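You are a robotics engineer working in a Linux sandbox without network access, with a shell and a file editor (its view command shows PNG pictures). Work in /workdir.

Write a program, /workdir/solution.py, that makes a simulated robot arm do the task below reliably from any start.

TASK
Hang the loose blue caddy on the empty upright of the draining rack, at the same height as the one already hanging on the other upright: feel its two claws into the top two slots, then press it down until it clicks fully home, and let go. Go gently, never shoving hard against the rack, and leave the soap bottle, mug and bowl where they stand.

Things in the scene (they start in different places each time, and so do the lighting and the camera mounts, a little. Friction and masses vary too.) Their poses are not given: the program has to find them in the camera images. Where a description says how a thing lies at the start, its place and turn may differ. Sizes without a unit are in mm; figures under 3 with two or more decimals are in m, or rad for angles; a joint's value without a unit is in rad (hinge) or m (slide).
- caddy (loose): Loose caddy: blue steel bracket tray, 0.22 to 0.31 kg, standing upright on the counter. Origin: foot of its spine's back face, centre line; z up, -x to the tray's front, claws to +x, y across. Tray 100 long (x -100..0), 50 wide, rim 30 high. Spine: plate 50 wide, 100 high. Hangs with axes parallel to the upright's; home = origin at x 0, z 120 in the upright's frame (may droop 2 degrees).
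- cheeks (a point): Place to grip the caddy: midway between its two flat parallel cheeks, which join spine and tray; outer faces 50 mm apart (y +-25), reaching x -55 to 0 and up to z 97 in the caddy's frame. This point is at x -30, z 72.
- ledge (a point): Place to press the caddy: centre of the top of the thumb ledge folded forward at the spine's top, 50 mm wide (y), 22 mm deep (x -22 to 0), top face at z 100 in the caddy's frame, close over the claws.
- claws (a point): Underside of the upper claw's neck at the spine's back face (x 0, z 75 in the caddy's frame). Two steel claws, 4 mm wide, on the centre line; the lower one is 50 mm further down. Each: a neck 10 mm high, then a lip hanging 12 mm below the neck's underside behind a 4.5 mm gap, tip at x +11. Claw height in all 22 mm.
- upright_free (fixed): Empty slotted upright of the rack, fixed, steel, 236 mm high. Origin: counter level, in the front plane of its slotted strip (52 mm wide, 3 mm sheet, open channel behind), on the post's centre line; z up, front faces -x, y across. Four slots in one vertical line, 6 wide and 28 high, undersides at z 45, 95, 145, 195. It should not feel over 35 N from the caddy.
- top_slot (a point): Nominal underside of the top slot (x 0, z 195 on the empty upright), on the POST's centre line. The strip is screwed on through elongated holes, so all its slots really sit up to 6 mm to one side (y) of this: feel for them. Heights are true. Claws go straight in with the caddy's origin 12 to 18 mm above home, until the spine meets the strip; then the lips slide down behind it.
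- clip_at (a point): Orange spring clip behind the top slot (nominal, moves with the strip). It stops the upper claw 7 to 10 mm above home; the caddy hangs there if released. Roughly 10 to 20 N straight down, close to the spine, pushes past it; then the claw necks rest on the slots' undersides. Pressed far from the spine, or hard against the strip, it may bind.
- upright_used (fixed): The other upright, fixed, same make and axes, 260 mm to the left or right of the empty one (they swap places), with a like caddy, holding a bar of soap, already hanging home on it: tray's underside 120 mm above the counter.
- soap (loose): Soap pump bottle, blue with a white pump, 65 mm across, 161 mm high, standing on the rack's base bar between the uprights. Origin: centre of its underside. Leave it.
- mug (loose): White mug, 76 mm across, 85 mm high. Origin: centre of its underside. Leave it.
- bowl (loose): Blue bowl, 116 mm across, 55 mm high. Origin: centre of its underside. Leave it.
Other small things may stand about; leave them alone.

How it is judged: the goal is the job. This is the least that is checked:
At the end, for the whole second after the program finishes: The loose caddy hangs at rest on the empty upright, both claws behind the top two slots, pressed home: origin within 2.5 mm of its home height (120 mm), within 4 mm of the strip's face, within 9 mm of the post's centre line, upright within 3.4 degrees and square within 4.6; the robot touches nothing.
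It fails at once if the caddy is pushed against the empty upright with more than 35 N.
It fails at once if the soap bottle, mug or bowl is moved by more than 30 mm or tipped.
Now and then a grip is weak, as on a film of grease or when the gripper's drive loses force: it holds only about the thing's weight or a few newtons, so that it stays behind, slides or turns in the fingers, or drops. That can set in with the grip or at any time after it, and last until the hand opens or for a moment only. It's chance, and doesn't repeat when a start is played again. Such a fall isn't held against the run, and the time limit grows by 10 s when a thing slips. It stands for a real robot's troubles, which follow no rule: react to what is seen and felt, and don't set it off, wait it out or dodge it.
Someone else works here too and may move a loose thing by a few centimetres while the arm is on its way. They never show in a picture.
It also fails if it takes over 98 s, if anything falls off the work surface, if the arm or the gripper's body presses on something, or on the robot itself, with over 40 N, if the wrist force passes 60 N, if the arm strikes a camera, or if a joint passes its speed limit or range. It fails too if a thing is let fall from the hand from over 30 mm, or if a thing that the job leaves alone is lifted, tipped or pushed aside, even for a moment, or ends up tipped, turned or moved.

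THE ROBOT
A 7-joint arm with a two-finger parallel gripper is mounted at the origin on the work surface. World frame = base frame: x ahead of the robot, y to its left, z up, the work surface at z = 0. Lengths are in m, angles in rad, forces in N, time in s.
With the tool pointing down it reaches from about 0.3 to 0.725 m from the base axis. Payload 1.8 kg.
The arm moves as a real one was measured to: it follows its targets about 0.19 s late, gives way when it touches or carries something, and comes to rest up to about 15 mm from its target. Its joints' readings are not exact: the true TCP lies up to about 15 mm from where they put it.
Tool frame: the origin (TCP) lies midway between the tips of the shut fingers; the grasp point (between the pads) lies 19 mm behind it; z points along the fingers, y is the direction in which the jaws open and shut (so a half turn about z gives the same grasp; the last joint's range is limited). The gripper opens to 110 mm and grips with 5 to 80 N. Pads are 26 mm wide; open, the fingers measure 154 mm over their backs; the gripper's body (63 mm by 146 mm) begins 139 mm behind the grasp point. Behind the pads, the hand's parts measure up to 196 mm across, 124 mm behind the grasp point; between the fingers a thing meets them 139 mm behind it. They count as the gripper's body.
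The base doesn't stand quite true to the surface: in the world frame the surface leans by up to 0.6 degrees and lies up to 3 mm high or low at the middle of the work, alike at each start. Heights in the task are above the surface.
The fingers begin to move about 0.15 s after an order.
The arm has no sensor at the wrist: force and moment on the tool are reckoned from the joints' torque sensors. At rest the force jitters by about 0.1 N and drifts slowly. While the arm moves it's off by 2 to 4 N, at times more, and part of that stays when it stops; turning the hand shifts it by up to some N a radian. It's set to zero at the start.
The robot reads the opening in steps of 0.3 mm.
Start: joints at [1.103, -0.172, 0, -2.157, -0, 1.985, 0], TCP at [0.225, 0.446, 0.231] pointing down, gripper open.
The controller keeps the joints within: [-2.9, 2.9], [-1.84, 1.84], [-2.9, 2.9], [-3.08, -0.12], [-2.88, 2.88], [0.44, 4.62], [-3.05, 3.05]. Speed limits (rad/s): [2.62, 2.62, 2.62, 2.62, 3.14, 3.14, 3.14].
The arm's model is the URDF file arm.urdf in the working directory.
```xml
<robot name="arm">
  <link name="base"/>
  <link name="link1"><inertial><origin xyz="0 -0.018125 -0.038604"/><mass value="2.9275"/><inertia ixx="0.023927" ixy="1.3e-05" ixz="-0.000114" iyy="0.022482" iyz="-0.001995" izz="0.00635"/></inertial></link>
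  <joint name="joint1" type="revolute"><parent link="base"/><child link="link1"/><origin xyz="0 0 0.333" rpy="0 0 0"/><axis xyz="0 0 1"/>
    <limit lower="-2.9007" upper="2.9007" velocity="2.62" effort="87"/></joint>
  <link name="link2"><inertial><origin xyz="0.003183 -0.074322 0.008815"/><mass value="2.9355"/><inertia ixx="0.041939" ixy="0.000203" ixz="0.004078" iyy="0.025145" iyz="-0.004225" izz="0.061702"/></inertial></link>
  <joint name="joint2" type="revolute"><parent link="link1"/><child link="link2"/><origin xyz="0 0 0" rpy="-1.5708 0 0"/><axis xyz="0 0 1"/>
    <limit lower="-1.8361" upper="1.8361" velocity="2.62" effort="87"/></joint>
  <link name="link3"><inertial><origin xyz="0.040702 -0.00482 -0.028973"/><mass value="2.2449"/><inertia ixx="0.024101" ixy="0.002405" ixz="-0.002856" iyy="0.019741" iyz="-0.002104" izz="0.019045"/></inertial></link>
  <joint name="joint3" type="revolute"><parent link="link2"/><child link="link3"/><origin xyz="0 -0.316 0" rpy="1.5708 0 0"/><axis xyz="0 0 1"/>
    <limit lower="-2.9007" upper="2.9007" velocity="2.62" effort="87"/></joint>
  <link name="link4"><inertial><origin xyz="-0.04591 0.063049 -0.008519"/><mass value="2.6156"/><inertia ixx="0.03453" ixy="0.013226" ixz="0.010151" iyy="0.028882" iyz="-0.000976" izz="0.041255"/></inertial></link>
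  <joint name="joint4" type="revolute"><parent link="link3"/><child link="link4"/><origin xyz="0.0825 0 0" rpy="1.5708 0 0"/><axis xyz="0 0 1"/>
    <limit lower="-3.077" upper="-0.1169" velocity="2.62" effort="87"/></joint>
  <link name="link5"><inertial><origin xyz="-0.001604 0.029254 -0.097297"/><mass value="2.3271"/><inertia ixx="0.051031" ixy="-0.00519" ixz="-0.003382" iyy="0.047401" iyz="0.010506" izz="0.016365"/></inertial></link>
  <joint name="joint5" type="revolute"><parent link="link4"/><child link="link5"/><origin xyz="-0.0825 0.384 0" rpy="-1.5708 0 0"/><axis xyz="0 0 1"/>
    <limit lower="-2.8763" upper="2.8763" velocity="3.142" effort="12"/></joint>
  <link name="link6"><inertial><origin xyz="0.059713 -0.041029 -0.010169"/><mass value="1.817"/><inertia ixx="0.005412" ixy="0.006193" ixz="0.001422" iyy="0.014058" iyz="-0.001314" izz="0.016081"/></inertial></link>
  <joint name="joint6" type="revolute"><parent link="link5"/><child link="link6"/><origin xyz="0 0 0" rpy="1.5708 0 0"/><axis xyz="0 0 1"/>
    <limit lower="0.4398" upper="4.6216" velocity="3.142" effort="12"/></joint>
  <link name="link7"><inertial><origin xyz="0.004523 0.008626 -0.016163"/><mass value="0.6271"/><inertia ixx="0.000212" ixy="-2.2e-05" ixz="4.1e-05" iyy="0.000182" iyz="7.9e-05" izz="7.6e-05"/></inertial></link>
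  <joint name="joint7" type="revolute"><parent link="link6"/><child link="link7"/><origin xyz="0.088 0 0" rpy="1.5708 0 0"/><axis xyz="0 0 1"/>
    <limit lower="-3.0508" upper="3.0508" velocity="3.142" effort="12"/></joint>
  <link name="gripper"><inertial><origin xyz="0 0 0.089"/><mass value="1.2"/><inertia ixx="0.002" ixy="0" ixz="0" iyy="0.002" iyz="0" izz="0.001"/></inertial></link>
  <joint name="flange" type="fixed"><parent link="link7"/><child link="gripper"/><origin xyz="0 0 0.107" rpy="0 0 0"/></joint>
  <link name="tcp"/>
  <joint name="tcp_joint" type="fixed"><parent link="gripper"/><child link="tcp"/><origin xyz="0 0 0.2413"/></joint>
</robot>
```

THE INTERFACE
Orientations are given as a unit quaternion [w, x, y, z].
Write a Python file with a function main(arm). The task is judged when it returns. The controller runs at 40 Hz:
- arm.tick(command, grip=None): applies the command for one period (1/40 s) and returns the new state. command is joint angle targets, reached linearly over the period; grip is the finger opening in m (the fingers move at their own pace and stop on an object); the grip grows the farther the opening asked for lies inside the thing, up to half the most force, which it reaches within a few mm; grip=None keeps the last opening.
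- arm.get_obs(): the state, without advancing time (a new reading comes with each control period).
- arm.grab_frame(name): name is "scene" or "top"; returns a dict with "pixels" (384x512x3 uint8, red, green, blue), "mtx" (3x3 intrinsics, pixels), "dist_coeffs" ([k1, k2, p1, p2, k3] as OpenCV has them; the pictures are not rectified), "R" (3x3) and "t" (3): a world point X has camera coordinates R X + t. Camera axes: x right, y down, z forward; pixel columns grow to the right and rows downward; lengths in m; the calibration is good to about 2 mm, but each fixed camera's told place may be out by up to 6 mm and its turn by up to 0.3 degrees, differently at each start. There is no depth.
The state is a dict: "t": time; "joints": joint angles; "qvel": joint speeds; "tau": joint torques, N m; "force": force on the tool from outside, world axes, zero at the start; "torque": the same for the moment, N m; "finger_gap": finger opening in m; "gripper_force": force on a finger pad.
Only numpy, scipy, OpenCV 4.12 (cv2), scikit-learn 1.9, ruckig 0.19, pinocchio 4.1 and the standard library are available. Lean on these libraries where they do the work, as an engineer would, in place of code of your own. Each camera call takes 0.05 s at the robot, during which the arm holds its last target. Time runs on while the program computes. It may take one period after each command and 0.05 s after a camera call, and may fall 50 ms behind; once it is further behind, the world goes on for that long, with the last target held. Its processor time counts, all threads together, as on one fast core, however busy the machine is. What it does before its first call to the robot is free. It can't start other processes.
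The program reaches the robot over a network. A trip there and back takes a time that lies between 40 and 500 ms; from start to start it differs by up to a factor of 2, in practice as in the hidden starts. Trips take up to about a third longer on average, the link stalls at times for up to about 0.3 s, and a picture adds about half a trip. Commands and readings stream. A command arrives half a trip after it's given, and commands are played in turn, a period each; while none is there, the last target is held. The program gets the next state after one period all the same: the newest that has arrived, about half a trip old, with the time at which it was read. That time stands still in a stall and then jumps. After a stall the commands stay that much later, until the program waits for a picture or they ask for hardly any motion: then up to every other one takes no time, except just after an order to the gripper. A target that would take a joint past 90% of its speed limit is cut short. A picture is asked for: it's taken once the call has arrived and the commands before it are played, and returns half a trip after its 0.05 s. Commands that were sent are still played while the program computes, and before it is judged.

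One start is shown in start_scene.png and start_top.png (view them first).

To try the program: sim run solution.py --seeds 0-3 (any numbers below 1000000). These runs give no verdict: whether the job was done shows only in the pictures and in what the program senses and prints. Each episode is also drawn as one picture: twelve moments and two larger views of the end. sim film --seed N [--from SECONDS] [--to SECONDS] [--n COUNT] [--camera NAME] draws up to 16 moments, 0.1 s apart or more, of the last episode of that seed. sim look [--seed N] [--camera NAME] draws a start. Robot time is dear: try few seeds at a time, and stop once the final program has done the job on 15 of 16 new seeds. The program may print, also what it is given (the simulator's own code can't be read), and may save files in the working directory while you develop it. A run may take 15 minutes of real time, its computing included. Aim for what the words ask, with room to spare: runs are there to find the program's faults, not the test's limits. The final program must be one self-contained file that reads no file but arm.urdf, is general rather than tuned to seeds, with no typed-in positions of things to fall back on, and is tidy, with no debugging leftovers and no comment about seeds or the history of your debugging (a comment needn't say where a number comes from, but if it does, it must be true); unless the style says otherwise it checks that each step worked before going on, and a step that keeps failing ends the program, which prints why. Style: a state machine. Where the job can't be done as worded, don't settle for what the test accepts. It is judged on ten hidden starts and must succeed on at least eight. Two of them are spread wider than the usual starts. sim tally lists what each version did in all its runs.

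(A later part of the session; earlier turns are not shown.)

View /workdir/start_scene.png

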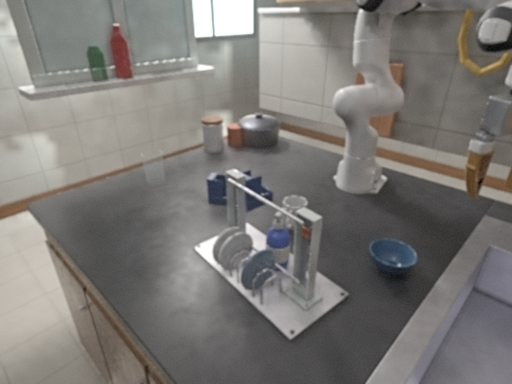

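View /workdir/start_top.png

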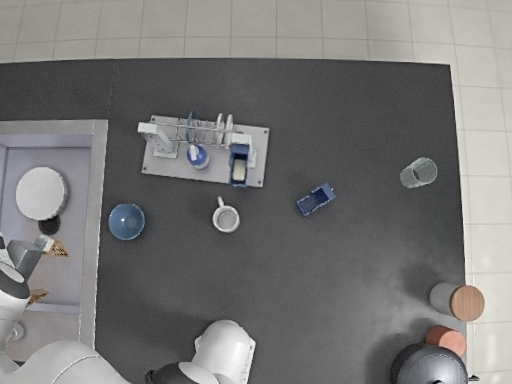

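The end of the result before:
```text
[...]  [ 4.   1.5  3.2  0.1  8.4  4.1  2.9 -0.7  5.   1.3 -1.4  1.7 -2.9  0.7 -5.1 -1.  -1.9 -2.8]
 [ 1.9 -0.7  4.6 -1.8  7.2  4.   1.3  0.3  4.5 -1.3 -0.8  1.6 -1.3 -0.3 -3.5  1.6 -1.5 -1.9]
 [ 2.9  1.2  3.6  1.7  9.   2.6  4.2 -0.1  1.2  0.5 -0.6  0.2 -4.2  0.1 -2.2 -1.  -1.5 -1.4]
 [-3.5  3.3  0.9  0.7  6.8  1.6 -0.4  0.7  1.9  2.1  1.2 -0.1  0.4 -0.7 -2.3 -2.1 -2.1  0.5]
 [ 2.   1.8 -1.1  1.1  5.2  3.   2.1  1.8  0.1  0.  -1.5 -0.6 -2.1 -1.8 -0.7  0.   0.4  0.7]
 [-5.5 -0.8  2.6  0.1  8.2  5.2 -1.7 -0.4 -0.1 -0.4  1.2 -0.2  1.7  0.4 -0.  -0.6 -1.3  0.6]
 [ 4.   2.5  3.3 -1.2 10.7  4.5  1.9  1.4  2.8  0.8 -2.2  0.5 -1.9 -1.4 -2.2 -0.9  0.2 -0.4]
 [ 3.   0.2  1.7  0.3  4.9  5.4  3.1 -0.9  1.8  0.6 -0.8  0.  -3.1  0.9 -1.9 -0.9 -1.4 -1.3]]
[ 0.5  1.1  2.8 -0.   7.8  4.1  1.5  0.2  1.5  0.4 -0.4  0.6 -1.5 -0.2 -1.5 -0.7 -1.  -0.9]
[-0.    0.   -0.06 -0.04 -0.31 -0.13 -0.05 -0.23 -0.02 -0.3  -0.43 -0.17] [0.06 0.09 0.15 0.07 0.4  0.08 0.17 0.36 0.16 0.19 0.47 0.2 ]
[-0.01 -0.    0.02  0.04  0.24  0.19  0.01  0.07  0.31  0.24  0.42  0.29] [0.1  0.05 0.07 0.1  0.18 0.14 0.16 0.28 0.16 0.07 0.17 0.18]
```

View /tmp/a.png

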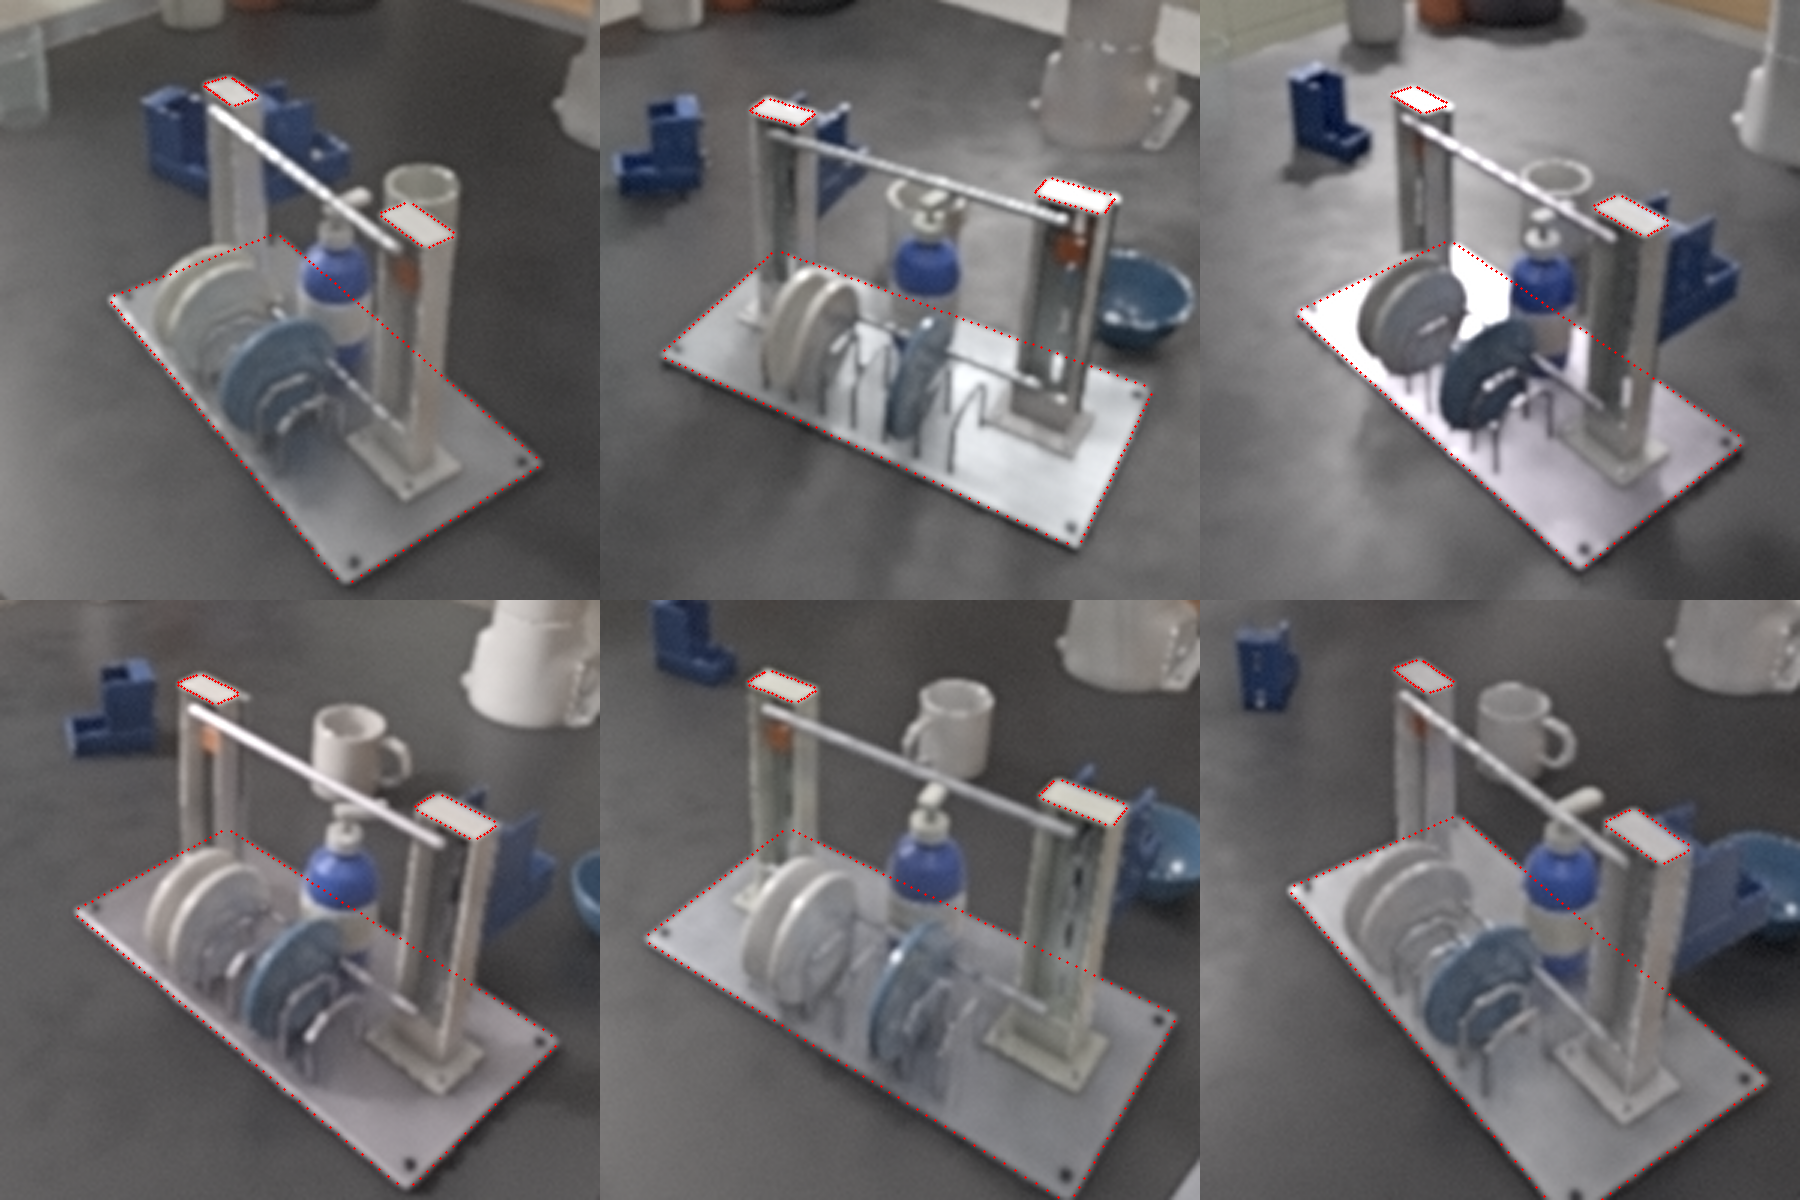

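```bash
cd /workdir; cat > solution.py <<'E'
"""Hang the loose caddy on the empty upright of the draining rack and press it home.

The rack and the caddy are found by fitting their shapes to the camera pictures. The arm is
driven as the soft spring it is: an offset of the joint targets makes a chosen force, and a small
dither frees the joints of stiction, so the slots can be felt for with a few newtons.
The job itself is the state machine in class Job. Units are m, rad, N and s.
"""
import itertools
from collections import deque

import cv2
import numpy as np
import pinocchio as pin
from scipy.interpolate import BSpline
from scipy.ndimage import map_coordinates
from scipy.optimize import least_squares

DT = 0.025
MM = 0.001
DEG = np.pi / 180


# ---------------------------------------------------------------- shapes

def pose(xyz=(0, 0, 0), roll=0.0, pitch=0.0, yaw=0.0):
    return pin.SE3(pin.rpy.rpyToMatrix(roll, pitch, yaw), np.array(xyz, float))


def shifted(frame, offset):
    """The frame moved by an offset given in its parent's axes."""
    return pin.SE3(frame.rotation, frame.translation + offset)


def place(frame, points):
    return points @ frame.rotation.T + frame.translation


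def box(x, y, z):
    """Corners of a box whose extents are given in mm."""
    return np.array(list(itertools.product(x, y, z))) * MM


def rim(x, y, z, spacing):
    """Points along a level rectangle, each with its outward normal."""
    corners = np.array([[x[0], y[0], z], [x[1], y[0], z], [x[1], y[1], z], [x[0], y[1], z]])
    rows = []
    for a, b in zip(corners, np.roll(corners, -1, 0)):
        length = np.linalg.norm(b - a)
        normal = np.cross(b - a, [0, 0, 1]) / length
        rows += [np.r_[p * MM, normal] for p in np.linspace(a, b, int(length / spacing) + 2)[1:-1]]
    return np.array(rows)


# Caddy frame: origin at the foot of the spine's back face, claws towards +x.
CADDY = np.array([box((-100, 0), (-25, 25), (0, 30)), box((-3, 0), (-25, 25), (0, 100)),
                  box((-55, 0), (22, 25), (0, 97)), box((-55, 0), (-25, -22), (0, 97)),
                  box((-22, 0), (-25, 25), (97, 100))])
CHEEKS = np.array([-30, 0, 72]) * MM
CLAW_TIP = np.array([11, 0, 80]) * MM
SPINE_MIDDLE = np.array([0, 0, 50]) * MM
CADDY_WEIGHT = 2.6
HOME_HEIGHT = 120 * MM
ENTRY_HEIGHT = 135 * MM

# Rack frame: origin on the counter midway between the uprights' front faces, axes as theirs.
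UPRIGHT_Y = 130 * MM
PLATE_TOP = 9.5
PLATE_RIM = rim((-73.4, 126.6), (-200.4, 200.4), PLATE_TOP, 8)
RACK_RIMS = np.vstack([PLATE_RIM] + [rim((0, 29.2), (y - 26.3, y + 26.3), 236.8, 4) for y in (-130, 130)])
RACK = np.array([box((0, 29), (-160, -100), (0, 237)), box((0, 29), (100, 160), (0, 237)),
                 box((29, 41), (-135, 135), (214, 228))])

# Tool frame: origin between the fingertips, z along the fingers, jaws along y.
GRASP_POINT = np.array([0, 0, -19]) * MM
FLIP = pose(roll=np.pi)


def finger_shapes(gap):
    """The two tapered fingers at a given opening, in the tool frame."""
    corners = [(x, gap / 2 / MM + y, z) for z, half, thick in ((0, 9, 5), (-100, 13, 22))
               for x in (-half, half) for y in (0, thick)]
    return np.array([corners, np.multiply(corners, [1, -1, 1])]) * MM


class Failure(Exception):
    """The job cannot go on."""


# ---------------------------------------------------------------- vision

class View:
    """One picture with its camera model."""

    def __init__(self, frame, correction):
        self.rgb = frame["pixels"].astype(np.float32)
        self.mtx = np.array(frame["mtx"], float)
        self.dist = np.array(frame["dist_coeffs"], float)
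        self.told = pin.SE3(np.array(frame["R"], float), np.array(frame["t"], float)).inverse()
        self.correct(correction)
        red, green, blue = cv2.split(self.rgb)
        self.grey = (red + green + blue) / 3
        blueness = (blue - (red + green) / 2) / (blue + 40)
        self.blue = np.clip((blueness - np.median(blueness[::4, ::4]) - 0.08) / 0.14, 0, 1)
        self.teal = (self.blue > 0.3) & (cv2.blur(green - red - 0.42 * (blue - red), (3, 3)) > 0)

    def correct(self, correction):
        """Apply a shift and a small turn to the camera's told mount."""
        self.mount = pin.SE3(pin.exp3(correction[3:]) @ self.told.rotation, self.told.translation + correction[:3])

    def project(self, points):
        local = (points - self.mount.translation) @ self.mount.rotation
        pixels, flat = self.mtx[:2, 2], local[..., :2] / local[..., 2:]
        r2 = (flat ** 2).sum(-1, keepdims=True)
        k1, k2, _, _, k3 = self.dist
        return pixels + flat * (1 + r2 * (k1 + r2 * (k2 + r2 * k3))) * np.diag(self.mtx)[:2]

    def point_at(self, pixel, height):
        flat = cv2.undistortPoints(np.array(pixel, float).reshape(1, 1, 2), self.mtx, self.dist).ravel()
        ray, eye = self.mount.rotation @ np.r_[flat, 1], self.mount.translation
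        return eye + ray * (height - eye[2]) / ray[2]

    def distance(self, shapes, pixels):
        """Signed distance of pixels from the outline of a union of convex shapes (negative inside)."""
        distances = []
        for corners in self.project(shapes):
            hull = corners[cv2.convexHull(corners.astype(np.float32), returnPoints=False)[:, 0]]
            normals = (np.roll(hull, -1, 0) - hull)[:, ::-1] * [1, -1]
            normals /= np.linalg.norm(normals, axis=1, keepdims=True) + 1e-9
            distances.append((normals @ pixels.T - (normals * hull).sum(1)[:, None]).max(0))
        return np.min(distances, 0)

    def coverage(self, shapes, pixels, grow=0.0):
        return np.clip(0.5 + (grow - self.distance(shapes, pixels)) / 1.6, 0, 1)

    def pixels_near(self, shapes, margin):
        corners = self.project(shapes).reshape(-1, 2)
        low = np.maximum(corners.min(0) - margin, 0).astype(int)
        high = np.minimum(corners.max(0) + margin, self.grey.shape[::-1]).astype(int)
        pixels = np.mgrid[low[0]:max(high[0], low[0]), low[1]:max(high[1], low[1])].reshape(2, -1).T
        return pixels[self.distance(shapes, pixels) < margin]


def sample(image, pixels):
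    return map_coordinates(image, [pixels[..., 1], pixels[..., 0]], order=1, mode="nearest")


def at(image, pixels):
    return image[pixels[:, 1], pixels[:, 0]]


def spot_plate(top):
    """Rough x, y and yaw of the rack, from the light rectangle of its base plate."""
    cell, half = 5 * MM, 50
    grid = np.stack(np.meshgrid(np.arange(0.1, 1.05, cell), np.arange(-0.75, 0.75, cell), [PLATE_TOP * MM],
                                indexing="ij"), -1)[:, :, 0]
    plan = cv2.GaussianBlur(sample(np.log(top.grey + 10), top.project(grid)), (0, 0), 1)
    slope = np.array(np.gradient(plan))
    slope /= np.hypot(*slope) + 0.04
    best = (0.0, None)
    for yaw in np.arange(-70, 71, 2.5) * DEG:
        turn = pose(yaw=yaw)
        cells = np.round(place(turn, PLATE_RIM[:, :3])[:, :2] / cell).astype(int) + half
        score = 0
        for along, inward in zip(slope, -place(turn, PLATE_RIM[:, 3:]).T):
            kernel = np.zeros((2 * half + 1, 2 * half + 1), np.float32)
            np.add.at(kernel, tuple(cells.T), inward / len(cells))
            score = score + cv2.filter2D(along, -1, kernel)
        if score.max() > best[0]:
            best = (score.max(), np.r_[grid.reshape(-1, 3)[score.argmax(), :2], yaw])
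    return best[1] if best[0] > 0.35 else None


def rim_edges(view, rack, reach):
    """Strongest light-to-dark step across each rim point of the rack: pixel, normal, is it clear."""
    points, outward = place(rack, RACK_RIMS[:, :3]), RACK_RIMS[:, 3:] @ rack.rotation.T
    pixels = view.project(points)
    normals = (view.project(points + MM * np.cross(outward, [0, 0, 1])) - pixels)[:, ::-1] * [1, -1]
    normals *= np.sign(((view.project(points + MM * outward) - pixels) * normals).sum(1, keepdims=True))
    normals /= np.linalg.norm(normals, axis=1, keepdims=True)
    steps = np.arange(-reach, reach + 0.01, 0.125)
    line = pixels[:, None] + steps[:, None] * normals[:, None]
    drop = sample(view.grey, line - 0.7 * normals[:, None]) - sample(view.grey, line + 0.7 * normals[:, None])
    peak = drop.argmax(1)
    return pixels + steps[peak, None] * normals, normals, (drop.max(1) > 10) & (peak > 0) & (peak < len(steps) - 1)


def find_rack(top, scene):
    """The rack's pose and both cameras' mount corrections, fitted together; None if not found."""
    rough = spot_plate(top)
    if rough is None:
        return None
    prior = np.r_[rough[:2], np.zeros(3), rough[2], np.zeros(12)]
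    sigma = np.r_[1, 1, 0.004, 0.008, 0.008, 1, np.tile(np.repeat([0.003, 0.002], 3), 2)]

    def misses(x):
        points = place(pose(x[:3], *x[3:6]), RACK_RIMS[:, :3])
        top.correct(x[6:12])
        scene.correct(x[12:])
        return [((view.project(points) - pixels) * normals).sum(1)[clear]
                for view, (pixels, normals, clear) in zip((top, scene), edges)]

    def residuals(x):
        miss = np.concatenate(misses(x)) / 0.3
        return np.r_[0.6 * np.sign(miss) * np.sqrt(np.log1p(miss ** 2)), (x - prior) / sigma]

    x = prior
    for reach in ((3, 7), (2, 4), (2, 2.5), (1.5, 1.5)):
        edges = [rim_edges(view, pose(x[:3], *x[3:6]), r) for view, r in zip((top, scene), reach)]
        x = least_squares(residuals, x, x_scale=0.003, max_nfev=12).x
        fitting = [np.sum(np.abs(miss) < 0.7) / len(RACK_RIMS) for miss in misses(x)]
    if min(fitting) < 0.3:
        return None
    return pose(x[:3], *x[3:6]), {"top": x[6:12], "scene": x[12:]}


def fit_outline(view, colour, shapes_at, start, sigma, usable, margin=8):
    """Fit shapes_at(x) to a colour mask, x having a prior of 0 +- sigma.

    usable(pixels) picks the pixels that may be judged. Returns x, its covariance and the share of
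    the visible outline's area that disagrees with the mask.
    """
    pixels = view.pixels_near(shapes_at(start), margin)
    pixels = pixels[usable(pixels)]
    seen, sigma = at(colour, pixels), np.r_[sigma, 0.4]

    def residuals(x):
        return np.r_[view.coverage(shapes_at(x[:-1] * sigma[:-1]), pixels, x[-1] * sigma[-1]) - seen, 0.5 * x]

    fit = least_squares(residuals, np.r_[start, 0] / sigma, max_nfev=14, ftol=1e-3, x_scale="jac")
    x, miss = fit.x * sigma, fit.fun[:len(seen)]
    covariance = 0.25 * np.linalg.inv(fit.jac.T @ fit.jac) * np.outer(sigma, sigma)
    area = (miss + seen).sum()
    return x[:-1], covariance[:-1, :-1], np.abs(miss).sum() / area if area > 40 else 1.0


def find_standing_caddy(top, counter, usable):
    """Pose of the caddy standing on the counter's plane, or None."""
    mask = (top.blue > 0.5) & ~top.teal
    pixels = np.argwhere(mask)[:, ::-1]
    mask[tuple(pixels[~usable(pixels)].T[::-1])] = False
    count, labels, stats, centres = cv2.connectedComponentsWithStats(mask.astype(np.uint8))
    best = (0.22, None)
    for label in np.flatnonzero((stats[:, cv2.CC_STAT_AREA] > 250) & (stats[:, cv2.CC_STAT_AREA] < 2000)):
        middle = counter.actInv(top.point_at(centres[label], 45 * MM))

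        def caddy_at(x):
            return counter * pose(np.r_[middle[:2] + x[:2], 0], yaw=x[2]) * pose([45 * MM, 0, 0])

        def shapes_at(x):
            return place(caddy_at(x), CADDY)

        blob = np.argwhere(labels == label)[:, ::-1]
        yaws = np.arange(-180, 180, 10) * DEG
        spill = np.array([np.maximum(top.distance(shapes_at([0, 0, yaw]), blob) + 1, 0).mean() for yaw in yaws])
        dips = np.flatnonzero((spill <= np.roll(spill, 1)) & (spill <= np.roll(spill, -1)))
        for yaw in yaws[dips[np.argsort(spill[dips])[:2]]]:
            for turn in (yaw, yaw + np.pi):
                x, _, mismatch = fit_outline(top, top.blue, shapes_at, [0, 0, turn], [0.1, 0.1, 10],
                                             lambda p: usable(p) & ~at(top.teal, p), 6)
                if mismatch < best[0]:
                    best = (mismatch, caddy_at(x))
    return best[1]


# ---------------------------------------------------------------- arm

class Interrupt(Exception):
    """Something was felt that ends the present state at once."""

    def __init__(self, state, reason):
        super().__init__(reason)
        self.state = state


class Robot:
    """The arm as an impedance: gains and friction were identified from its logged motion."""

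    JOINT_STIFFNESS = np.diag([40.0, 30, 50, 25, 35, 25, 10])
    JOINT_DAMPING = np.diag([4.0, 6, 5, 5, 3, 2, 1])
    FLANGE_STIFFNESS = np.diag([400.0] * 3 + [15.0] * 3)
    FLANGE_DAMPING = np.diag([37.0] * 3 + [2.0] * 3)
    FRICTION = np.array([0.9, 1.1, 0.8, 0.8, 0.9, 0.75, 0.32])
    DITHER = np.outer([1, 1, 0, -1, -1, 0], 1.35 * FRICTION * [1, 1, 1, -1, 1, 1, 1])
    LAST_JOINT_RANGE = 2.95

    def __init__(self, arm):
        self.arm = arm
        self.model = pin.buildModelFromUrdf("arm.urdf")
        self.data = self.model.createData()
        self.tcp_id, self.flange_id = self.model.getFrameId("tcp"), self.model.getFrameId("gripper")
        self.state = arm.get_obs()
        self.target = np.array(self.state["joints"])
        self.bias = np.zeros(7)
        self.payload = 0.0
        self.opening = None
        self.watch = None
        self.ticks = 0
        self.recent = deque([self.state], len(self.DITHER))

    def fk(self, joints):
        pin.framesForwardKinematics(self.model, self.data, joints)
        return self.data.oMf[self.tcp_id].copy()

    def jacobian(self, joints, frame):
        return pin.computeFrameJacobian(self.model, self.data, joints, frame, pin.LOCAL_WORLD_ALIGNED)

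    def ik(self, tool, joints):
        """Joints that give a tool pose, with the elbow's swivel (joint 3) left as it is."""
        joints = joints.copy()
        for _ in range(60):
            now = self.fk(joints)
            error = np.r_[tool.translation - now.translation, pin.log3(tool.rotation @ now.rotation.T)]
            if np.abs(error).max() < 1e-6:
                return joints
            jacobian = self.jacobian(joints, self.tcp_id) * [1, 1, 0, 1, 1, 1, 1]
            change = np.linalg.lstsq(jacobian, error, rcond=None)[0]
            joints += change * min(1, 0.3 / np.abs(change).max())
        raise Failure("a pose is out of the arm's reach")

    def solve(self, tool, joints):
        """As ik for a far pose; the hand's turn is cut short where the last joint's range ends."""
        seed = joints.copy()
        seed[0] = np.arctan2(tool.translation[1], tool.translation[0])
        seed[6] = seed[0] - np.arctan2(tool.rotation[1, 0], tool.rotation[0, 0])
        joints = self.ik(tool, seed)
        joints[6] = np.clip((joints[6] + np.pi) % (2 * np.pi) - np.pi, -self.LAST_JOINT_RANGE, self.LAST_JOINT_RANGE)
        if np.any(joints < self.model.lowerPositionLimit + 0.05) or np.any(joints > self.model.upperPositionLimit - 0.05):
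            raise Failure("a pose is outside the joints' range")
        return joints

    @property
    def time(self):
        return self.state["t"]

    @property
    def joints(self):
        """Joint readings, averaged over one cycle of the dither."""
        return np.mean([state["joints"] for state in self.recent], 0)

    @property
    def force(self):
        return np.mean([state["force"] for state in self.recent], 0)

    @property
    def tool(self):
        return self.fk(self.joints)

    def gains(self, joint_gains, flange_gains):
        jacobian = self.jacobian(self.target, self.flange_id)
        return joint_gains + jacobian.T @ flange_gains @ jacobian

    def step(self, torque=0.0, wrench=np.zeros(6), dither=False):
        """One period at self.target, adding joint torques and a wrench (world axes, at the TCP)."""
        torque = torque + self.bias + self.jacobian(self.target, self.tcp_id).T @ (wrench + [0, 0, self.payload, 0, 0, 0])
        if dither:
            torque = torque + self.DITHER[self.ticks % len(self.DITHER)]
        offset = np.linalg.solve(self.gains(self.JOINT_STIFFNESS, self.FLANGE_STIFFNESS), torque)
        self.state = self.arm.tick(self.target + offset, self.opening)
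        self.recent.append(self.state)
        self.ticks += 1
        if self.watch:
            self.watch()

    def wait(self, seconds):
        for _ in range(round(seconds / DT)):
            self.step()

    def settle(self, tolerance, least=0.3, most=2.0):
        """Come to rest on the target, learning the torque that it takes to stay there."""
        self.wait(0.2)
        goal, calm = self.fk(self.target).translation, 0
        for _ in range(round(most / DT)):
            error = self.target - self.state["joints"]
            self.bias += 1.3 * DT * self.gains(self.JOINT_STIFFNESS, self.FLANGE_STIFFNESS) @ error
            self.step(dither=True)
            calm = calm + DT if np.linalg.norm(self.tool.translation - goal) < tolerance else 0
            if calm >= least:
                break

    def plan(self, tools, speed):
        """Joint targets, a period apart, along straight legs with rounded corners."""
        knots = [self.target]
        for tool in tools:
            start, end = knots[-1], self.solve(tool, knots[-1])
            a, b = self.fk(start).translation, tool.translation
            for share in np.linspace(0, 1, 5)[1:]:
                between = start + share * (end - start)
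                knots.append(self.ik(pin.SE3(self.fk(between).rotation, a + share * (b - a)), between))
        spline = BSpline(np.r_[[0] * 3, np.linspace(0, 1, len(knots) - 2), [1] * 3], np.array(knots), 3)
        dense = np.linspace(0, 1, 200)
        path = spline(dense)
        travel = np.linalg.norm(np.diff([self.fk(q).translation for q in path], axis=0), axis=1) / speed
        turn = np.linalg.norm(np.diff(path, axis=0) / [1, 1, 1, 1, 1.3, 1.3, 1.6], axis=1)
        clock = np.r_[0, np.cumsum(np.hypot(travel, turn) + 1e-9)]
        phase = np.linspace(0, 1, round((1.2 * clock[-1] + 0.5) / DT))
        return spline(np.interp(clock[-1] * phase ** 2 * (3 - 2 * phase), clock, dense))

    def move(self, *tools, speed=0.35, stop_force=None):
        """Move through tool poses. Returns False if stopped by more than stop_force against the motion."""
        path = self.plan(tools, speed)
        speeds = np.gradient(path, DT, axis=0)
        accelerations = np.gradient(speeds, DT, axis=0)
        heading = tools[-1].translation - self.fk(self.target).translation
        heading /= np.linalg.norm(heading) + 1e-9
        rest = self.force
        for self.target, qd, qdd in zip(path, speeds, accelerations):
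            torque = (self.gains(self.JOINT_DAMPING, self.FLANGE_DAMPING) @ qd + 0.9 * self.FRICTION * np.tanh(qd / 0.004)
                      + pin.crba(self.model, self.data, self.target) @ qdd)
            self.step(torque)
            if stop_force and (rest - self.state["force"]) @ heading > stop_force:
                self.target = np.array(self.state["joints"])
                self.wait(0.3)
                return False
        return True

    def set_fingers(self, opening):
        """Order an opening and wait until the fingers have stopped."""
        self.opening = opening
        self.wait(0.5)
        for _ in range(40):
            if np.ptp([state["finger_gap"] for state in self.recent]) < 0.5 * MM:
                break
            self.step()


class Feeler:
    """Hybrid control of the held caddy in the upright's frame.

    Its coordinates are x, y, z of the upper claw's tip, then roll, pitch and yaw. An axis with a
    goal is drawn there with a bounded effort; an axis whose goal is FREE gives way.
    """

    FREE = np.nan
    PULL = np.array([600.0, 600, 800, 40, 40, 20])
    MOST = np.array([4.0, 5, 5, 0.6, 0.6, 0.3])

    def __init__(self, robot, upright, in_hand):
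        self.robot, self.upright, self.claw = robot, upright, in_hand * pose(CLAW_TIP)
        self.anchor = self.coordinates(robot.fk(robot.target))
        self.effort = np.zeros(6)
        self.rest_force = robot.force
        self.trail = [self.coordinates(robot.tool)]

    def coordinates(self, tool):
        claw = self.upright.actInv(tool * self.claw)
        return np.r_[claw.translation, pin.rpy.matrixToRpy(claw.rotation)]

    @property
    def now(self):
        return self.trail[-1]

    @property
    def load(self):
        """Force on the tool in the upright's axes, relative to the start of the contact work."""
        return (self.robot.force - self.rest_force) @ self.upright.rotation

    def moved(self, seconds):
        """Change of the coordinates over the last stretch of time."""
        return self.now - self.trail[max(-len(self.trail), -1 - round(seconds / DT))]

    def step(self, goal, force, through=CLAW_TIP):
        """One period towards the goal while pushing with a force through a point of the caddy."""
        goal = np.array(goal, float)
        free = np.isnan(goal)
        self.anchor = np.where(free, self.anchor + 4 * DT * (self.now - self.anchor), goal)
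        self.effort += DT * np.where(free, -4 * self.effort, self.PULL * (self.anchor - self.now))
        self.effort = np.clip(self.effort, -self.MOST, self.MOST)
        claw = self.upright * pose(self.anchor[:3], *self.anchor[3:])
        tool = claw * self.claw.inverse()
        push = self.upright.rotation @ (self.effort[:3] + force)
        moment = self.upright.rotation @ (self.effort[3:] + np.cross(through - CLAW_TIP, force))
        self.robot.target = self.robot.ik(tool, self.robot.target)
        self.robot.step(wrench=np.r_[push, moment + np.cross(claw.translation - tool.translation, push)], dither=True)
        self.trail.append(self.coordinates(self.robot.tool))


def clock(seconds):
    return np.arange(DT, seconds, DT)


# ---------------------------------------------------------------- the job

FREE = Feeler.FREE
TIME_LIMIT = 96.0
OPEN = 100 * MM
SHUT = 38 * MM
CARRY_HEIGHT = 150 * MM
LEAN = 4 * DEG
SWEEP = 10 * MM


class Job:
    """The state machine: each state is a method that returns the name of the next."""

    def __init__(self, arm):
        self.robot = Robot(arm)
        self.corrections = {"top": np.zeros(6), "scene": np.zeros(6)}
        self.visits = {}

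    def run(self):
        state = "survey"
        while state != "done":
            self.visits[state] = self.visits.get(state, 0) + 1
            if self.visits[state] > 4:
                raise Failure(f"step '{state}' keeps failing")
            print(f"{self.robot.time:5.1f} s  {state}")
            try:
                state = getattr(self, state)()
            except Interrupt as interrupt:
                print(f"         {interrupt}")
                state = interrupt.state

    def view(self, name):
        return View(self.robot.arm.grab_frame(name), self.corrections[name])

    def holding(self, caddy):
        """The tool pose that puts the held caddy at a pose."""
        return caddy * self.in_hand.inverse()

    def survey(self):
        top, scene = self.view("top"), self.view("scene")
        found = find_rack(top, scene)
        if found is None:
            return "survey"
        self.rack, self.corrections = found
        hung = {side: place(self.rack * pose([0, side * UPRIGHT_Y, HOME_HEIGHT]), CADDY) for side in (-1, 1)}
        blueness = {side: at(top.blue, top.pixels_near(shapes, 0.1)).mean() for side, shapes in hung.items()}
        self.side = min(blueness, key=blueness.get)
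        if blueness[-self.side] < blueness[self.side] + 0.25:
            return "survey"
        self.hung = hung[-self.side]
        self.upright = self.rack * pose([0, self.side * UPRIGHT_Y, 0])
        self.scene_blue = cv2.dilate(scene.blue, np.ones((3, 3))) > 0.3
        self.caddy = find_standing_caddy(top, self.rack, lambda p: top.distance(self.hung, p) > 3)
        return "survey" if self.caddy is None else "look"

    def grasp_pose(self):
        return self.caddy * pose(CHEEKS) * FLIP * pose(-GRASP_POINT)

    def look(self):
        """Hover by the caddy with the hand leaning out of the top camera's way, and find it afresh."""
        robot = self.robot
        middle = self.caddy.act(np.array([-45 * MM, 0, 0]))
        bearing = np.arctan2(middle[1], middle[0])
        aside = np.array([np.sin(bearing), -np.cos(bearing), 0])
        lean = pin.exp3(22 * DEG * np.cross([0, 0, 1], aside))
        spot = middle + 0.05 * aside + [0, 0, 0.17]
        choices = [pin.SE3(lean @ (pose(yaw=bearing + turn) * FLIP).rotation, spot) for turn in (-90 * DEG, 90 * DEG)]
        wrist = robot.solve(self.grasp_pose(), robot.target)[6]
        tool = min(choices, key=lambda choice: abs(robot.solve(choice, robot.target)[6] - wrist))
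        robot.opening = OPEN
        here = robot.fk(robot.target)
        way = [shifted(here, [0, 0, 0.29 - here.translation[2]]), shifted(tool, [0, 0, 0.12])]
        robot.move(*way, tool, speed=0.6)
        robot.settle(4 * MM, least=0.1)
        robot.wait(0.1)
        top, scene = self.view("top"), self.view("scene")
        fingers = place(robot.tool, finger_shapes(OPEN))
        caddy = find_standing_caddy(top, self.rack, lambda p: (top.distance(self.hung, p) > 3) & (top.distance(fingers, p) > 3))
        if caddy is None:
            raise Failure("the caddy is not to be seen")
        self.caddy = caddy
        return "grasp"

    def grasp(self):
        robot = self.robot
        tool = self.grasp_pose()
        robot.move(shifted(tool, [0, 0, 0.085]))
        robot.wait(0.2)
        if not robot.move(tool, speed=0.1, stop_force=9):
            return "look"
        robot.settle(2 * MM, least=0.1)
        robot.set_fingers(SHUT)
        if abs(robot.state["finger_gap"] - 49 * MM) > 3 * MM:
            robot.set_fingers(OPEN)
            return "look"
        seen = robot.tool.actInv(self.caddy * pose(CHEEKS)) * FLIP
        pitch = np.arctan2(seen.rotation[0, 2], seen.rotation[2, 2])
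        self.in_hand = pose(seen.translation * [1, 0, 1], pitch=pitch) * FLIP * pose(-CHEEKS)
        robot.payload = CADDY_WEIGHT
        return "carry"

    def before_upright(self, x, y=0.0, z=ENTRY_HEIGHT):
        return self.holding(self.upright * pose([x, y, z]))

    def carry(self):
        robot = self.robot
        lifted = shifted(robot.fk(robot.target), [0, 0, CARRY_HEIGHT])
        lane = -0.15
        start = self.upright.actInv(self.caddy.translation)
        way = [lifted, self.before_upright(lane, start[1] * 0.75, CARRY_HEIGHT), self.before_upright(lane, 0, CARRY_HEIGHT)]
        robot.move(*way, self.before_upright(-0.07))
        return "sight"

    def sight(self):
        robot = self.robot
        robot.settle(2 * MM)
        robot.wait(0.15)
        scene = self.view("scene")
        self.view("top")
        tool = robot.tool
        axes = self.upright.rotation

        def caddy_at(x):
            return shifted(tool * self.in_hand * pose(CHEEKS, pitch=x[3]) * pose(-CHEEKS), axes @ x[:3])

        x = np.zeros(4)
        for margin in (12, 5):
            cover = np.vstack([place(shifted(tool, axes @ x[:3]), finger_shapes(50 * MM)), place(self.rack, RACK)])
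            x, covariance, mismatch = fit_outline(
                scene, scene.blue, lambda x: place(caddy_at(x), CADDY), x, [7 * MM] * 3 + [3 * DEG],
                lambda p: (scene.distance(cover, p) > 2.5) & ~at(self.scene_blue | scene.teal, p), margin)
        print("sight", np.round(x[:3] / MM, 1), x[3] / DEG, np.sqrt(np.diag(covariance)) / MM, mismatch)
        self.felt = shifted(self.upright, -axes @ x[:3])
        self.covariance = covariance[:3, :3] + np.eye(3) * (0.7 * MM) ** 2
        return "touch"

    def touch(self):
        robot = self.robot
        self.height = ENTRY_HEIGHT + CLAW_TIP[2] - 1 * MM
        claw = pose([-14 * MM, -SWEEP - 2 * MM, self.height], pitch=LEAN)
        robot.move(self.holding(self.felt * claw * pose(-CLAW_TIP)), speed=0.15)
        robot.settle(1.5 * MM)
        feel = self.feel = Feeler(robot, self.felt, self.in_hand)
        for t in clock(4):
            feel.step([FREE, -SWEEP - 2 * MM, self.height, 0, LEAN, 0], [4.5, 0, 0])
            if t > 0.8 and feel.moved(0.3)[0] < 0.4 * MM:
                break
        self.strip = feel.now[0]
        shift = self.covariance[0] / self.covariance[0, 0] * self.strip
        print("touch", feel.now / MM, shift / MM, feel.load)
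        self.centre, self.height = shift[1], self.height + shift[2]
        return "search"

    def search(self):
        feel = self.feel
        y = feel.anchor[1]
        for way, rise in ((1, 0), (-1, -4 * MM), (1, 4 * MM)):
            while way * (feel.now[1] - self.centre) < SWEEP:
                y += way * 4.5 * MM * DT
                feel.step([FREE, y, self.height + rise, 0, LEAN, 0], [4.5, 0, 0])
                if feel.now[0] > self.strip + 1.2 * MM:
                    return "insert"
                if abs(y - self.centre) > SWEEP + 10 * MM:
                    raise Failure("stuck")
        raise Failure("no slot")

    def insert(self):
        feel = self.feel
        y, z = feel.now[1:3]
        print("slot", feel.now / MM)
        for t in clock(8):
            roll = 2 * DEG * np.sin(2 * np.pi * t / 3) * min(t, 1)
            feel.step([FREE, FREE, z + 4 * MM * np.sin(2 * np.pi * t / 4) * min(t, 1), roll, LEAN, 0], [5, 0, 0])
            if feel.now[0] > self.strip + 6 * MM:
                return "seat"
        raise Failure("no entry")

    def seat(self):
        feel = self.feel
        z = feel.now[2]
        for t in clock(1.5):
            feel.step([FREE, FREE, z, FREE, LEAN * max(0, 1 - t), 0], [6, 0, 0], SPINE_MIDDLE)
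        for t in clock(1.5):
            feel.step([FREE, FREE, z, FREE, FREE, FREE], [7, 0, 0], SPINE_MIDDLE)
        print("seated", feel.now / MM)
        for t in clock(2):
            feel.step([FREE] * 6, [4, 0, -5], SPINE_MIDDLE)
        print("lowered", feel.now / MM)
        for t in clock(1):
            feel.step([FREE] * 6, [-3, 0, -3], SPINE_MIDDLE)
        print("tugged", feel.now / MM)
        return "press"

    def press(self):
        feel = self.feel
        z = feel.now[2]
        for t in clock(3.5):
            feel.step([FREE] * 6, [0.5, 0, -min(4 + 7 * t, 24)], SPINE_MIDDLE)
            if feel.now[2] < z - 5 * MM and feel.moved(0.3)[2] > -0.3 * MM:
                break
        print("pressed", feel.now / MM, feel.load)
        for t in clock(0.7):
            feel.step([FREE] * 6, [0, 0, -2], SPINE_MIDDLE)
        print("relaxed", feel.now / MM, feel.load)
        return "release"

    def release(self):
        robot = self.robot
        robot.target, robot.payload = robot.joints, 0.0
        robot.set_fingers(76 * MM)
        robot.move(shifted(robot.tool, self.upright.rotation @ [-0.02, 0, 0.1]), speed=0.15)
        robot.wait(0.3)
        self.view("scene"), self.view("top")
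        return "done"


def main(arm):
    try:
        Job(arm).run()
    except Failure as failure:
        print(f"Stopped: {failure}")
E
cat > dev/wrap.txt <<'E'


import pickle as _pk, sys as _sys
np.set_printoptions(precision=1,suppress=True,linewidth=150)
class _Spy:
    def __init__(s,arm): s.a=arm;s.log=[];s.pics=[];s.job=None
    def tag(s):
        f=_sys._getframe(2)
        while f and f.f_back and f.f_back.f_code.co_name!='run': f=f.f_back
        return f.f_code.co_name
    def get_obs(s): return s.a.get_obs()
    def tick(s,c,g=None):
        st=s.a.tick(c,g);j=s.job;f=getattr(j,'feel',None)
        s.log.append(dict(st,cmd=np.array(c),des=j.robot.target.copy(),bias=j.robot.bias.copy(),tag=s.tag(),feel=None if f is None else np.array([f.now,f.anchor,f.effort,np.r_[f.load,0,0,0]])));return st
    def grab_frame(s,n):
        f=s.a.grab_frame(n);j=s.job;h=lambda k:getattr(j,k).homogeneous.copy() if getattr(j,k,None) is not None else None
        s.pics.append(dict(name=n,frame=f,tag=s.tag(),state=s.a.get_obs(),**{k:h(k) for k in('in_hand','caddy','felt')}));return f
def main(arm):
    s=_Spy(arm);s.job=j=Job(s)
    try: j.run()
    except Failure as e: print('Stopped:',e)
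    finally:
        name='data/r_%08d.pkl'%(int(abs(s.pics[0]['frame']['t'][0])*1e8)%10**8)
        _pk.dump(dict(log=s.log,pics=s.pics,corr=j.corrections,**{k:getattr(j,k).homogeneous for k in('rack','upright') if hasattr(j,k)}),open(name,'wb'));print(name)
E
cat > dev/go.sh <<'E'
cd /workdir; cat solution.py dev/wrap.txt > dev/logged.py; sim run dev/logged.py --seeds $1 | tee /tmp/out.txt
python - <<'P'
import re,os
for s,n in re.findall(r'seed (\d+): .*?(data/r_\d+.pkl)',open('/tmp/out.txt').read(),re.S): os.replace(n,f'data/run{s}.pkl')
P
E
cat > dev/tv.py <<'E'
import sys,pickle,time;sys.path.insert(0,'.')
from solution import *
import solution
np.set_printoptions(precision=3,suppress=True,linewidth=150)
class A:
    def __init__(s,i): s.d=pickle.load(open(f'data/s{i}.pkl','rb'))
    def get_obs(s): return dict(joints=np.zeros(7),t=0)
    def grab_frame(s,n): return s.d[n][0]
fo=solution.fit_outline
def f2(*a):
    r=fo(*a);M.append((round(r[2],3),round(r[0][2]%6.283,2)));return r
solution.fit_outline=f2
for i in range(12):
    M=[];j=Job(A(i));t=time.process_time();r=j.survey();print(i,r,round(time.process_time()-t,2),j.rack.translation,pin.rpy.matrixToRpy(j.rack.rotation),j.side,j.caddy.translation,[(float(a),float(b)) for a,b in sorted(M)[:6]],len(M))
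E
OMP_NUM_THREADS=1 OPENBLAS_NUM_THREADS=1 python dev/tv.py
```

```text
0 look 2.23 [0.614 0.04  0.004] [ 0.01   0.008 -0.215] 1 [ 0.485 -0.357  0.001] [(0.103, 5.03), (0.103, 5.03), (0.224, 2.03), (0.225, 2.06)] 4
1 look 2.17 [ 0.529  0.114 -0.002] [0.009 0.    0.198] 1 [ 0.446 -0.284 -0.006] [(0.107, 2.32), (0.107, 2.32), (0.247, 5.56), (0.247, 5.56)] 4
2 look 2.23 [0.628 0.051 0.003] [ 0.009  0.008 -0.182] 1 [ 0.556 -0.343 -0.001] [(0.157, 6.0), (0.157, 6.01), (0.25, 2.78), (0.251, 2.78)] 4
3 look 2.12 [0.672 0.071 0.002] [0.005 0.007 0.035] 1 [ 0.429 -0.376  0.002] [(0.102, 5.45), (0.102, 5.45), (0.19, 2.21), (0.19, 2.21)] 4
4 look 2.16 [0.596 0.099 0.002] [ 0.008  0.005 -0.188] 1 [ 0.384 -0.385 -0.002] [(0.151, 3.29), (0.152, 3.3), (0.329, 0.34), (0.332, 0.37)] 4
5 look 2.19 [0.596 0.043 0.   ] [ 0.008  0.004 -0.095] -1 [ 0.456 -0.481 -0.004] [(0.131, 4.95), (0.132, 4.97), (0.281, 1.96), (0.283, 1.94)] 4
Traceback (most recent call last):
  File "/workdir/dev/tv.py", line 14, in <module>
    M=[];j=Job(A(i));t=time.process_time();r=j.survey();print(i,r,round(time.process_time()-t,2),j.rack.translation,pin.rpy.matrixToRpy(j.rack.rotation),j.side,j.caddy.translation,[(float(a),float(b)) for a,b in sorted(M)[:6]],len(M))
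                                                                                                                                                                ^^^^^^^^^^^^^^^^^^^
AttributeError: 'NoneType' object has no attribute 'translation'
```

```bash
cd /workdir; sed -i 's/j.caddy.translation,/j.caddy and j.caddy.translation,/' dev/tv.py; OMP_NUM_THREADS=1 OPENBLAS_NUM_THREADS=1 python -m cProfile -s cumtime dev/tv.py | grep -v importlib | head -50 | cut -c1-170
python - <<'E'
import sys,pickle
from solution import *
out=[]
for i in (1,2,5,6,9,11):
    d=pickle.load(open(f'data/s{i}.pkl','rb'));v=View(d['top'][0],np.zeros(6))
    im=np.dstack([v.blue,v.blue*~v.teal,v.teal*1.])[90:270,90:400]*255
    out.append(cv2.resize(im.astype(np.uint8),None,fx=2,fy=2,interpolation=0))
cv2.imwrite('/tmp/a.png',np.vstack([np.hstack(out[:3]),np.hstack(out[3:])]))
E
```

View /tmp/a.png

```text
0 look 2.34 [0.614 0.04  0.004] [ 0.01   0.008 -0.215] 1 [ 0.485 -0.357  0.001] [(0.103, 5.03), (0.103, 5.03), (0.224, 2.03), (0.225, 2.06)] 4
1 look 2.36 [ 0.529  0.114 -0.002] [0.009 0.    0.198] 1 [ 0.446 -0.284 -0.006] [(0.107, 2.32), (0.107, 2.32), (0.247, 5.56), (0.247, 5.56)] 4
2 look 2.32 [0.628 0.051 0.003] [ 0.009  0.008 -0.182] 1 [ 0.556 -0.343 -0.001] [(0.157, 6.0), (0.157, 6.01), (0.25, 2.78), (0.251, 2.78)] 4
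3 look 2.26 [0.672 0.071 0.002] [0.005 0.007 0.035] 1 [ 0.429 -0.376  0.002] [(0.102, 5.45), (0.102, 5.45), (0.19, 2.21), (0.19, 2.21)] 4
4 look 2.29 [0.596 0.099 0.002] [ 0.008  0.005 -0.188] 1 [ 0.384 -0.385 -0.002] [(0.151, 3.29), (0.152, 3.3), (0.329, 0.34), (0.332, 0.37)] 4
5 look 2.37 [0.596 0.043 0.   ] [ 0.008  0.004 -0.095] -1 [ 0.456 -0.481 -0.004] [(0.131, 4.95), (0.132, 4.97), (0.281, 1.96), (0.283, 1.94)] 4
6 survey 2.39 [0.59  0.125 0.004] [ 0.009  0.003 -0.05 ] -1 None [(0.266, 2.65), (0.267, 2.65), (0.416, 5.94), (0.424, 5.85)] 4
7 look 2.3 [0.589 0.191 0.003] [ 0.007  0.003 -0.122] 1 [ 0.519 -0.369 -0.001] [(0.097, 5.19), (0.097, 5.19), (0.229, 2.18), (0.229, 2.18)] 4
8 look 2.33 [0.623 0.159 0.003] [0.005 0.003 0.125] -1 [ 0.425 -0.438  0.001] [(0.201, 4.76), (0.201, 4.78), (0.231, 1.73), (0.232, 1.73)] 4
9 look 2.36 [0.572 0.138 0.002] [0.009 0.004 0.12 ] -1 [ 0.457 -0.413 -0.002] [(0.113, 3.67), (0.116, 3.72), (0.271, 1.05), (0.299, 0.61)] 4
10 look 2.58 [0.582 0.01  0.001] [ 0.01   0.007 -0.155] 1 [ 0.369 -0.28  -0.001] [(0.173, 1.27), (0.173, 1.28), (0.283, 4.21), (0.285, 4.25), (0.401, 6.24), (0.411, 0.15)
11 look 2.29 [0.606 0.145 0.002] [ 0.004  0.006 -0.206] -1 [ 0.497 -0.367  0.   ] [(0.12, 0.84), (0.121, 0.86), (0.316, 3.5), (0.328, 3.91)] 4
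         2606825 function calls (2588411 primitive calls) in 29.007 seconds

   Ordered by: cumulative time

   ncalls  tottime  percall  cumtime  percall filename:lineno(function)
    557/1    0.006    0.000   29.013   29.013 {built-in method builtins.exec}
        1    0.007    0.007   29.013   29.013 tv.py:1(<module>)
       12    0.002    0.000   28.163    2.347 solution.py:520(survey)
       12    0.006    0.000   24.441    2.037 solution.py:187(find_rack)
       12    0.209    0.017   21.155    1.763 solution.py:151(spot_plate)
     1368   20.599    0.015   20.599    0.015 {filter2D}
      100    0.002    0.000    6.089    0.061 _util.py:684(inner)
      100    0.009    0.000    6.086    0.061 least_squares.py:266(least_squares)
      100    0.002    0.000    5.525    0.055 trf.py:113(trf)
      100    0.069    0.001    5.522    0.055 trf.py:415(trf_no_bounds)
    12572    0.057    0.000    4.861    0.000 _differentiable_functions.py:413(__call__)
    12572    0.017    0.000    4.783    0.000 least_squares.py:262(__call__)
     1061    0.046    0.000    4.739    0.004 _numdiff.py:278(approx_derivative)
     1061    0.094    0.000    4.541    0.004 _numdiff.py:663(_dense_difference)
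    11510    0.062    0.000    4.390    0.000 _numdiff.py:871(__call__)
     1061    0.004    0.000    4.362    0.004 _differentiable_functions.py:739(jac)
     1061    0.008    0.000    4.333    0.004 _differentiable_functions.py:702(_update_jac)
      961    0.016    0.000    4.322    0.004 _differentiable_functions.py:438(__call__)
       12    0.011    0.001    3.539    0.295 solution.py:236(find_standing_caddy)
       52    0.001    0.000    3.128    0.060 tv.py:10(f2)
       52    0.005    0.000    3.125    0.060 solution.py:216(fit_outline)
     3318    0.911    0.000    2.556    0.001 solution.py:122(distance)
     2710    0.035    0.000    2.488    0.001 solution.py:226(residuals)
     9862    0.177    0.000    2.278    0.000 solution.py:202(residuals)
     2710    0.038    0.000    2.189    0.001 solution.py:132(coverage)
       75    0.005    0.000    2.135    0.028 __init__.py:1(<module>)
     9910    0.212    0.000    1.884    0.000 solution.py:195(misses)
    23514    1.065    0.000    1.467    0.000 solution.py:110(project)
        1    0.000    0.000    0.732    0.732 solution.py:1(<module>)
     2123    0.004    0.000    0.688    0.000 _differentiable_functions.py:696(_update_fun)
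     1062    0.004    0.000    0.680    0.001 _differentiable_functions.py:732(fun)
   106842    0.642    0.000    0.642    0.000 {method 'reduce' of 'numpy.ufunc' objects}
   524/42    0.001    0.000    0.555    0.013 {built-in method builtins.__import__}
```

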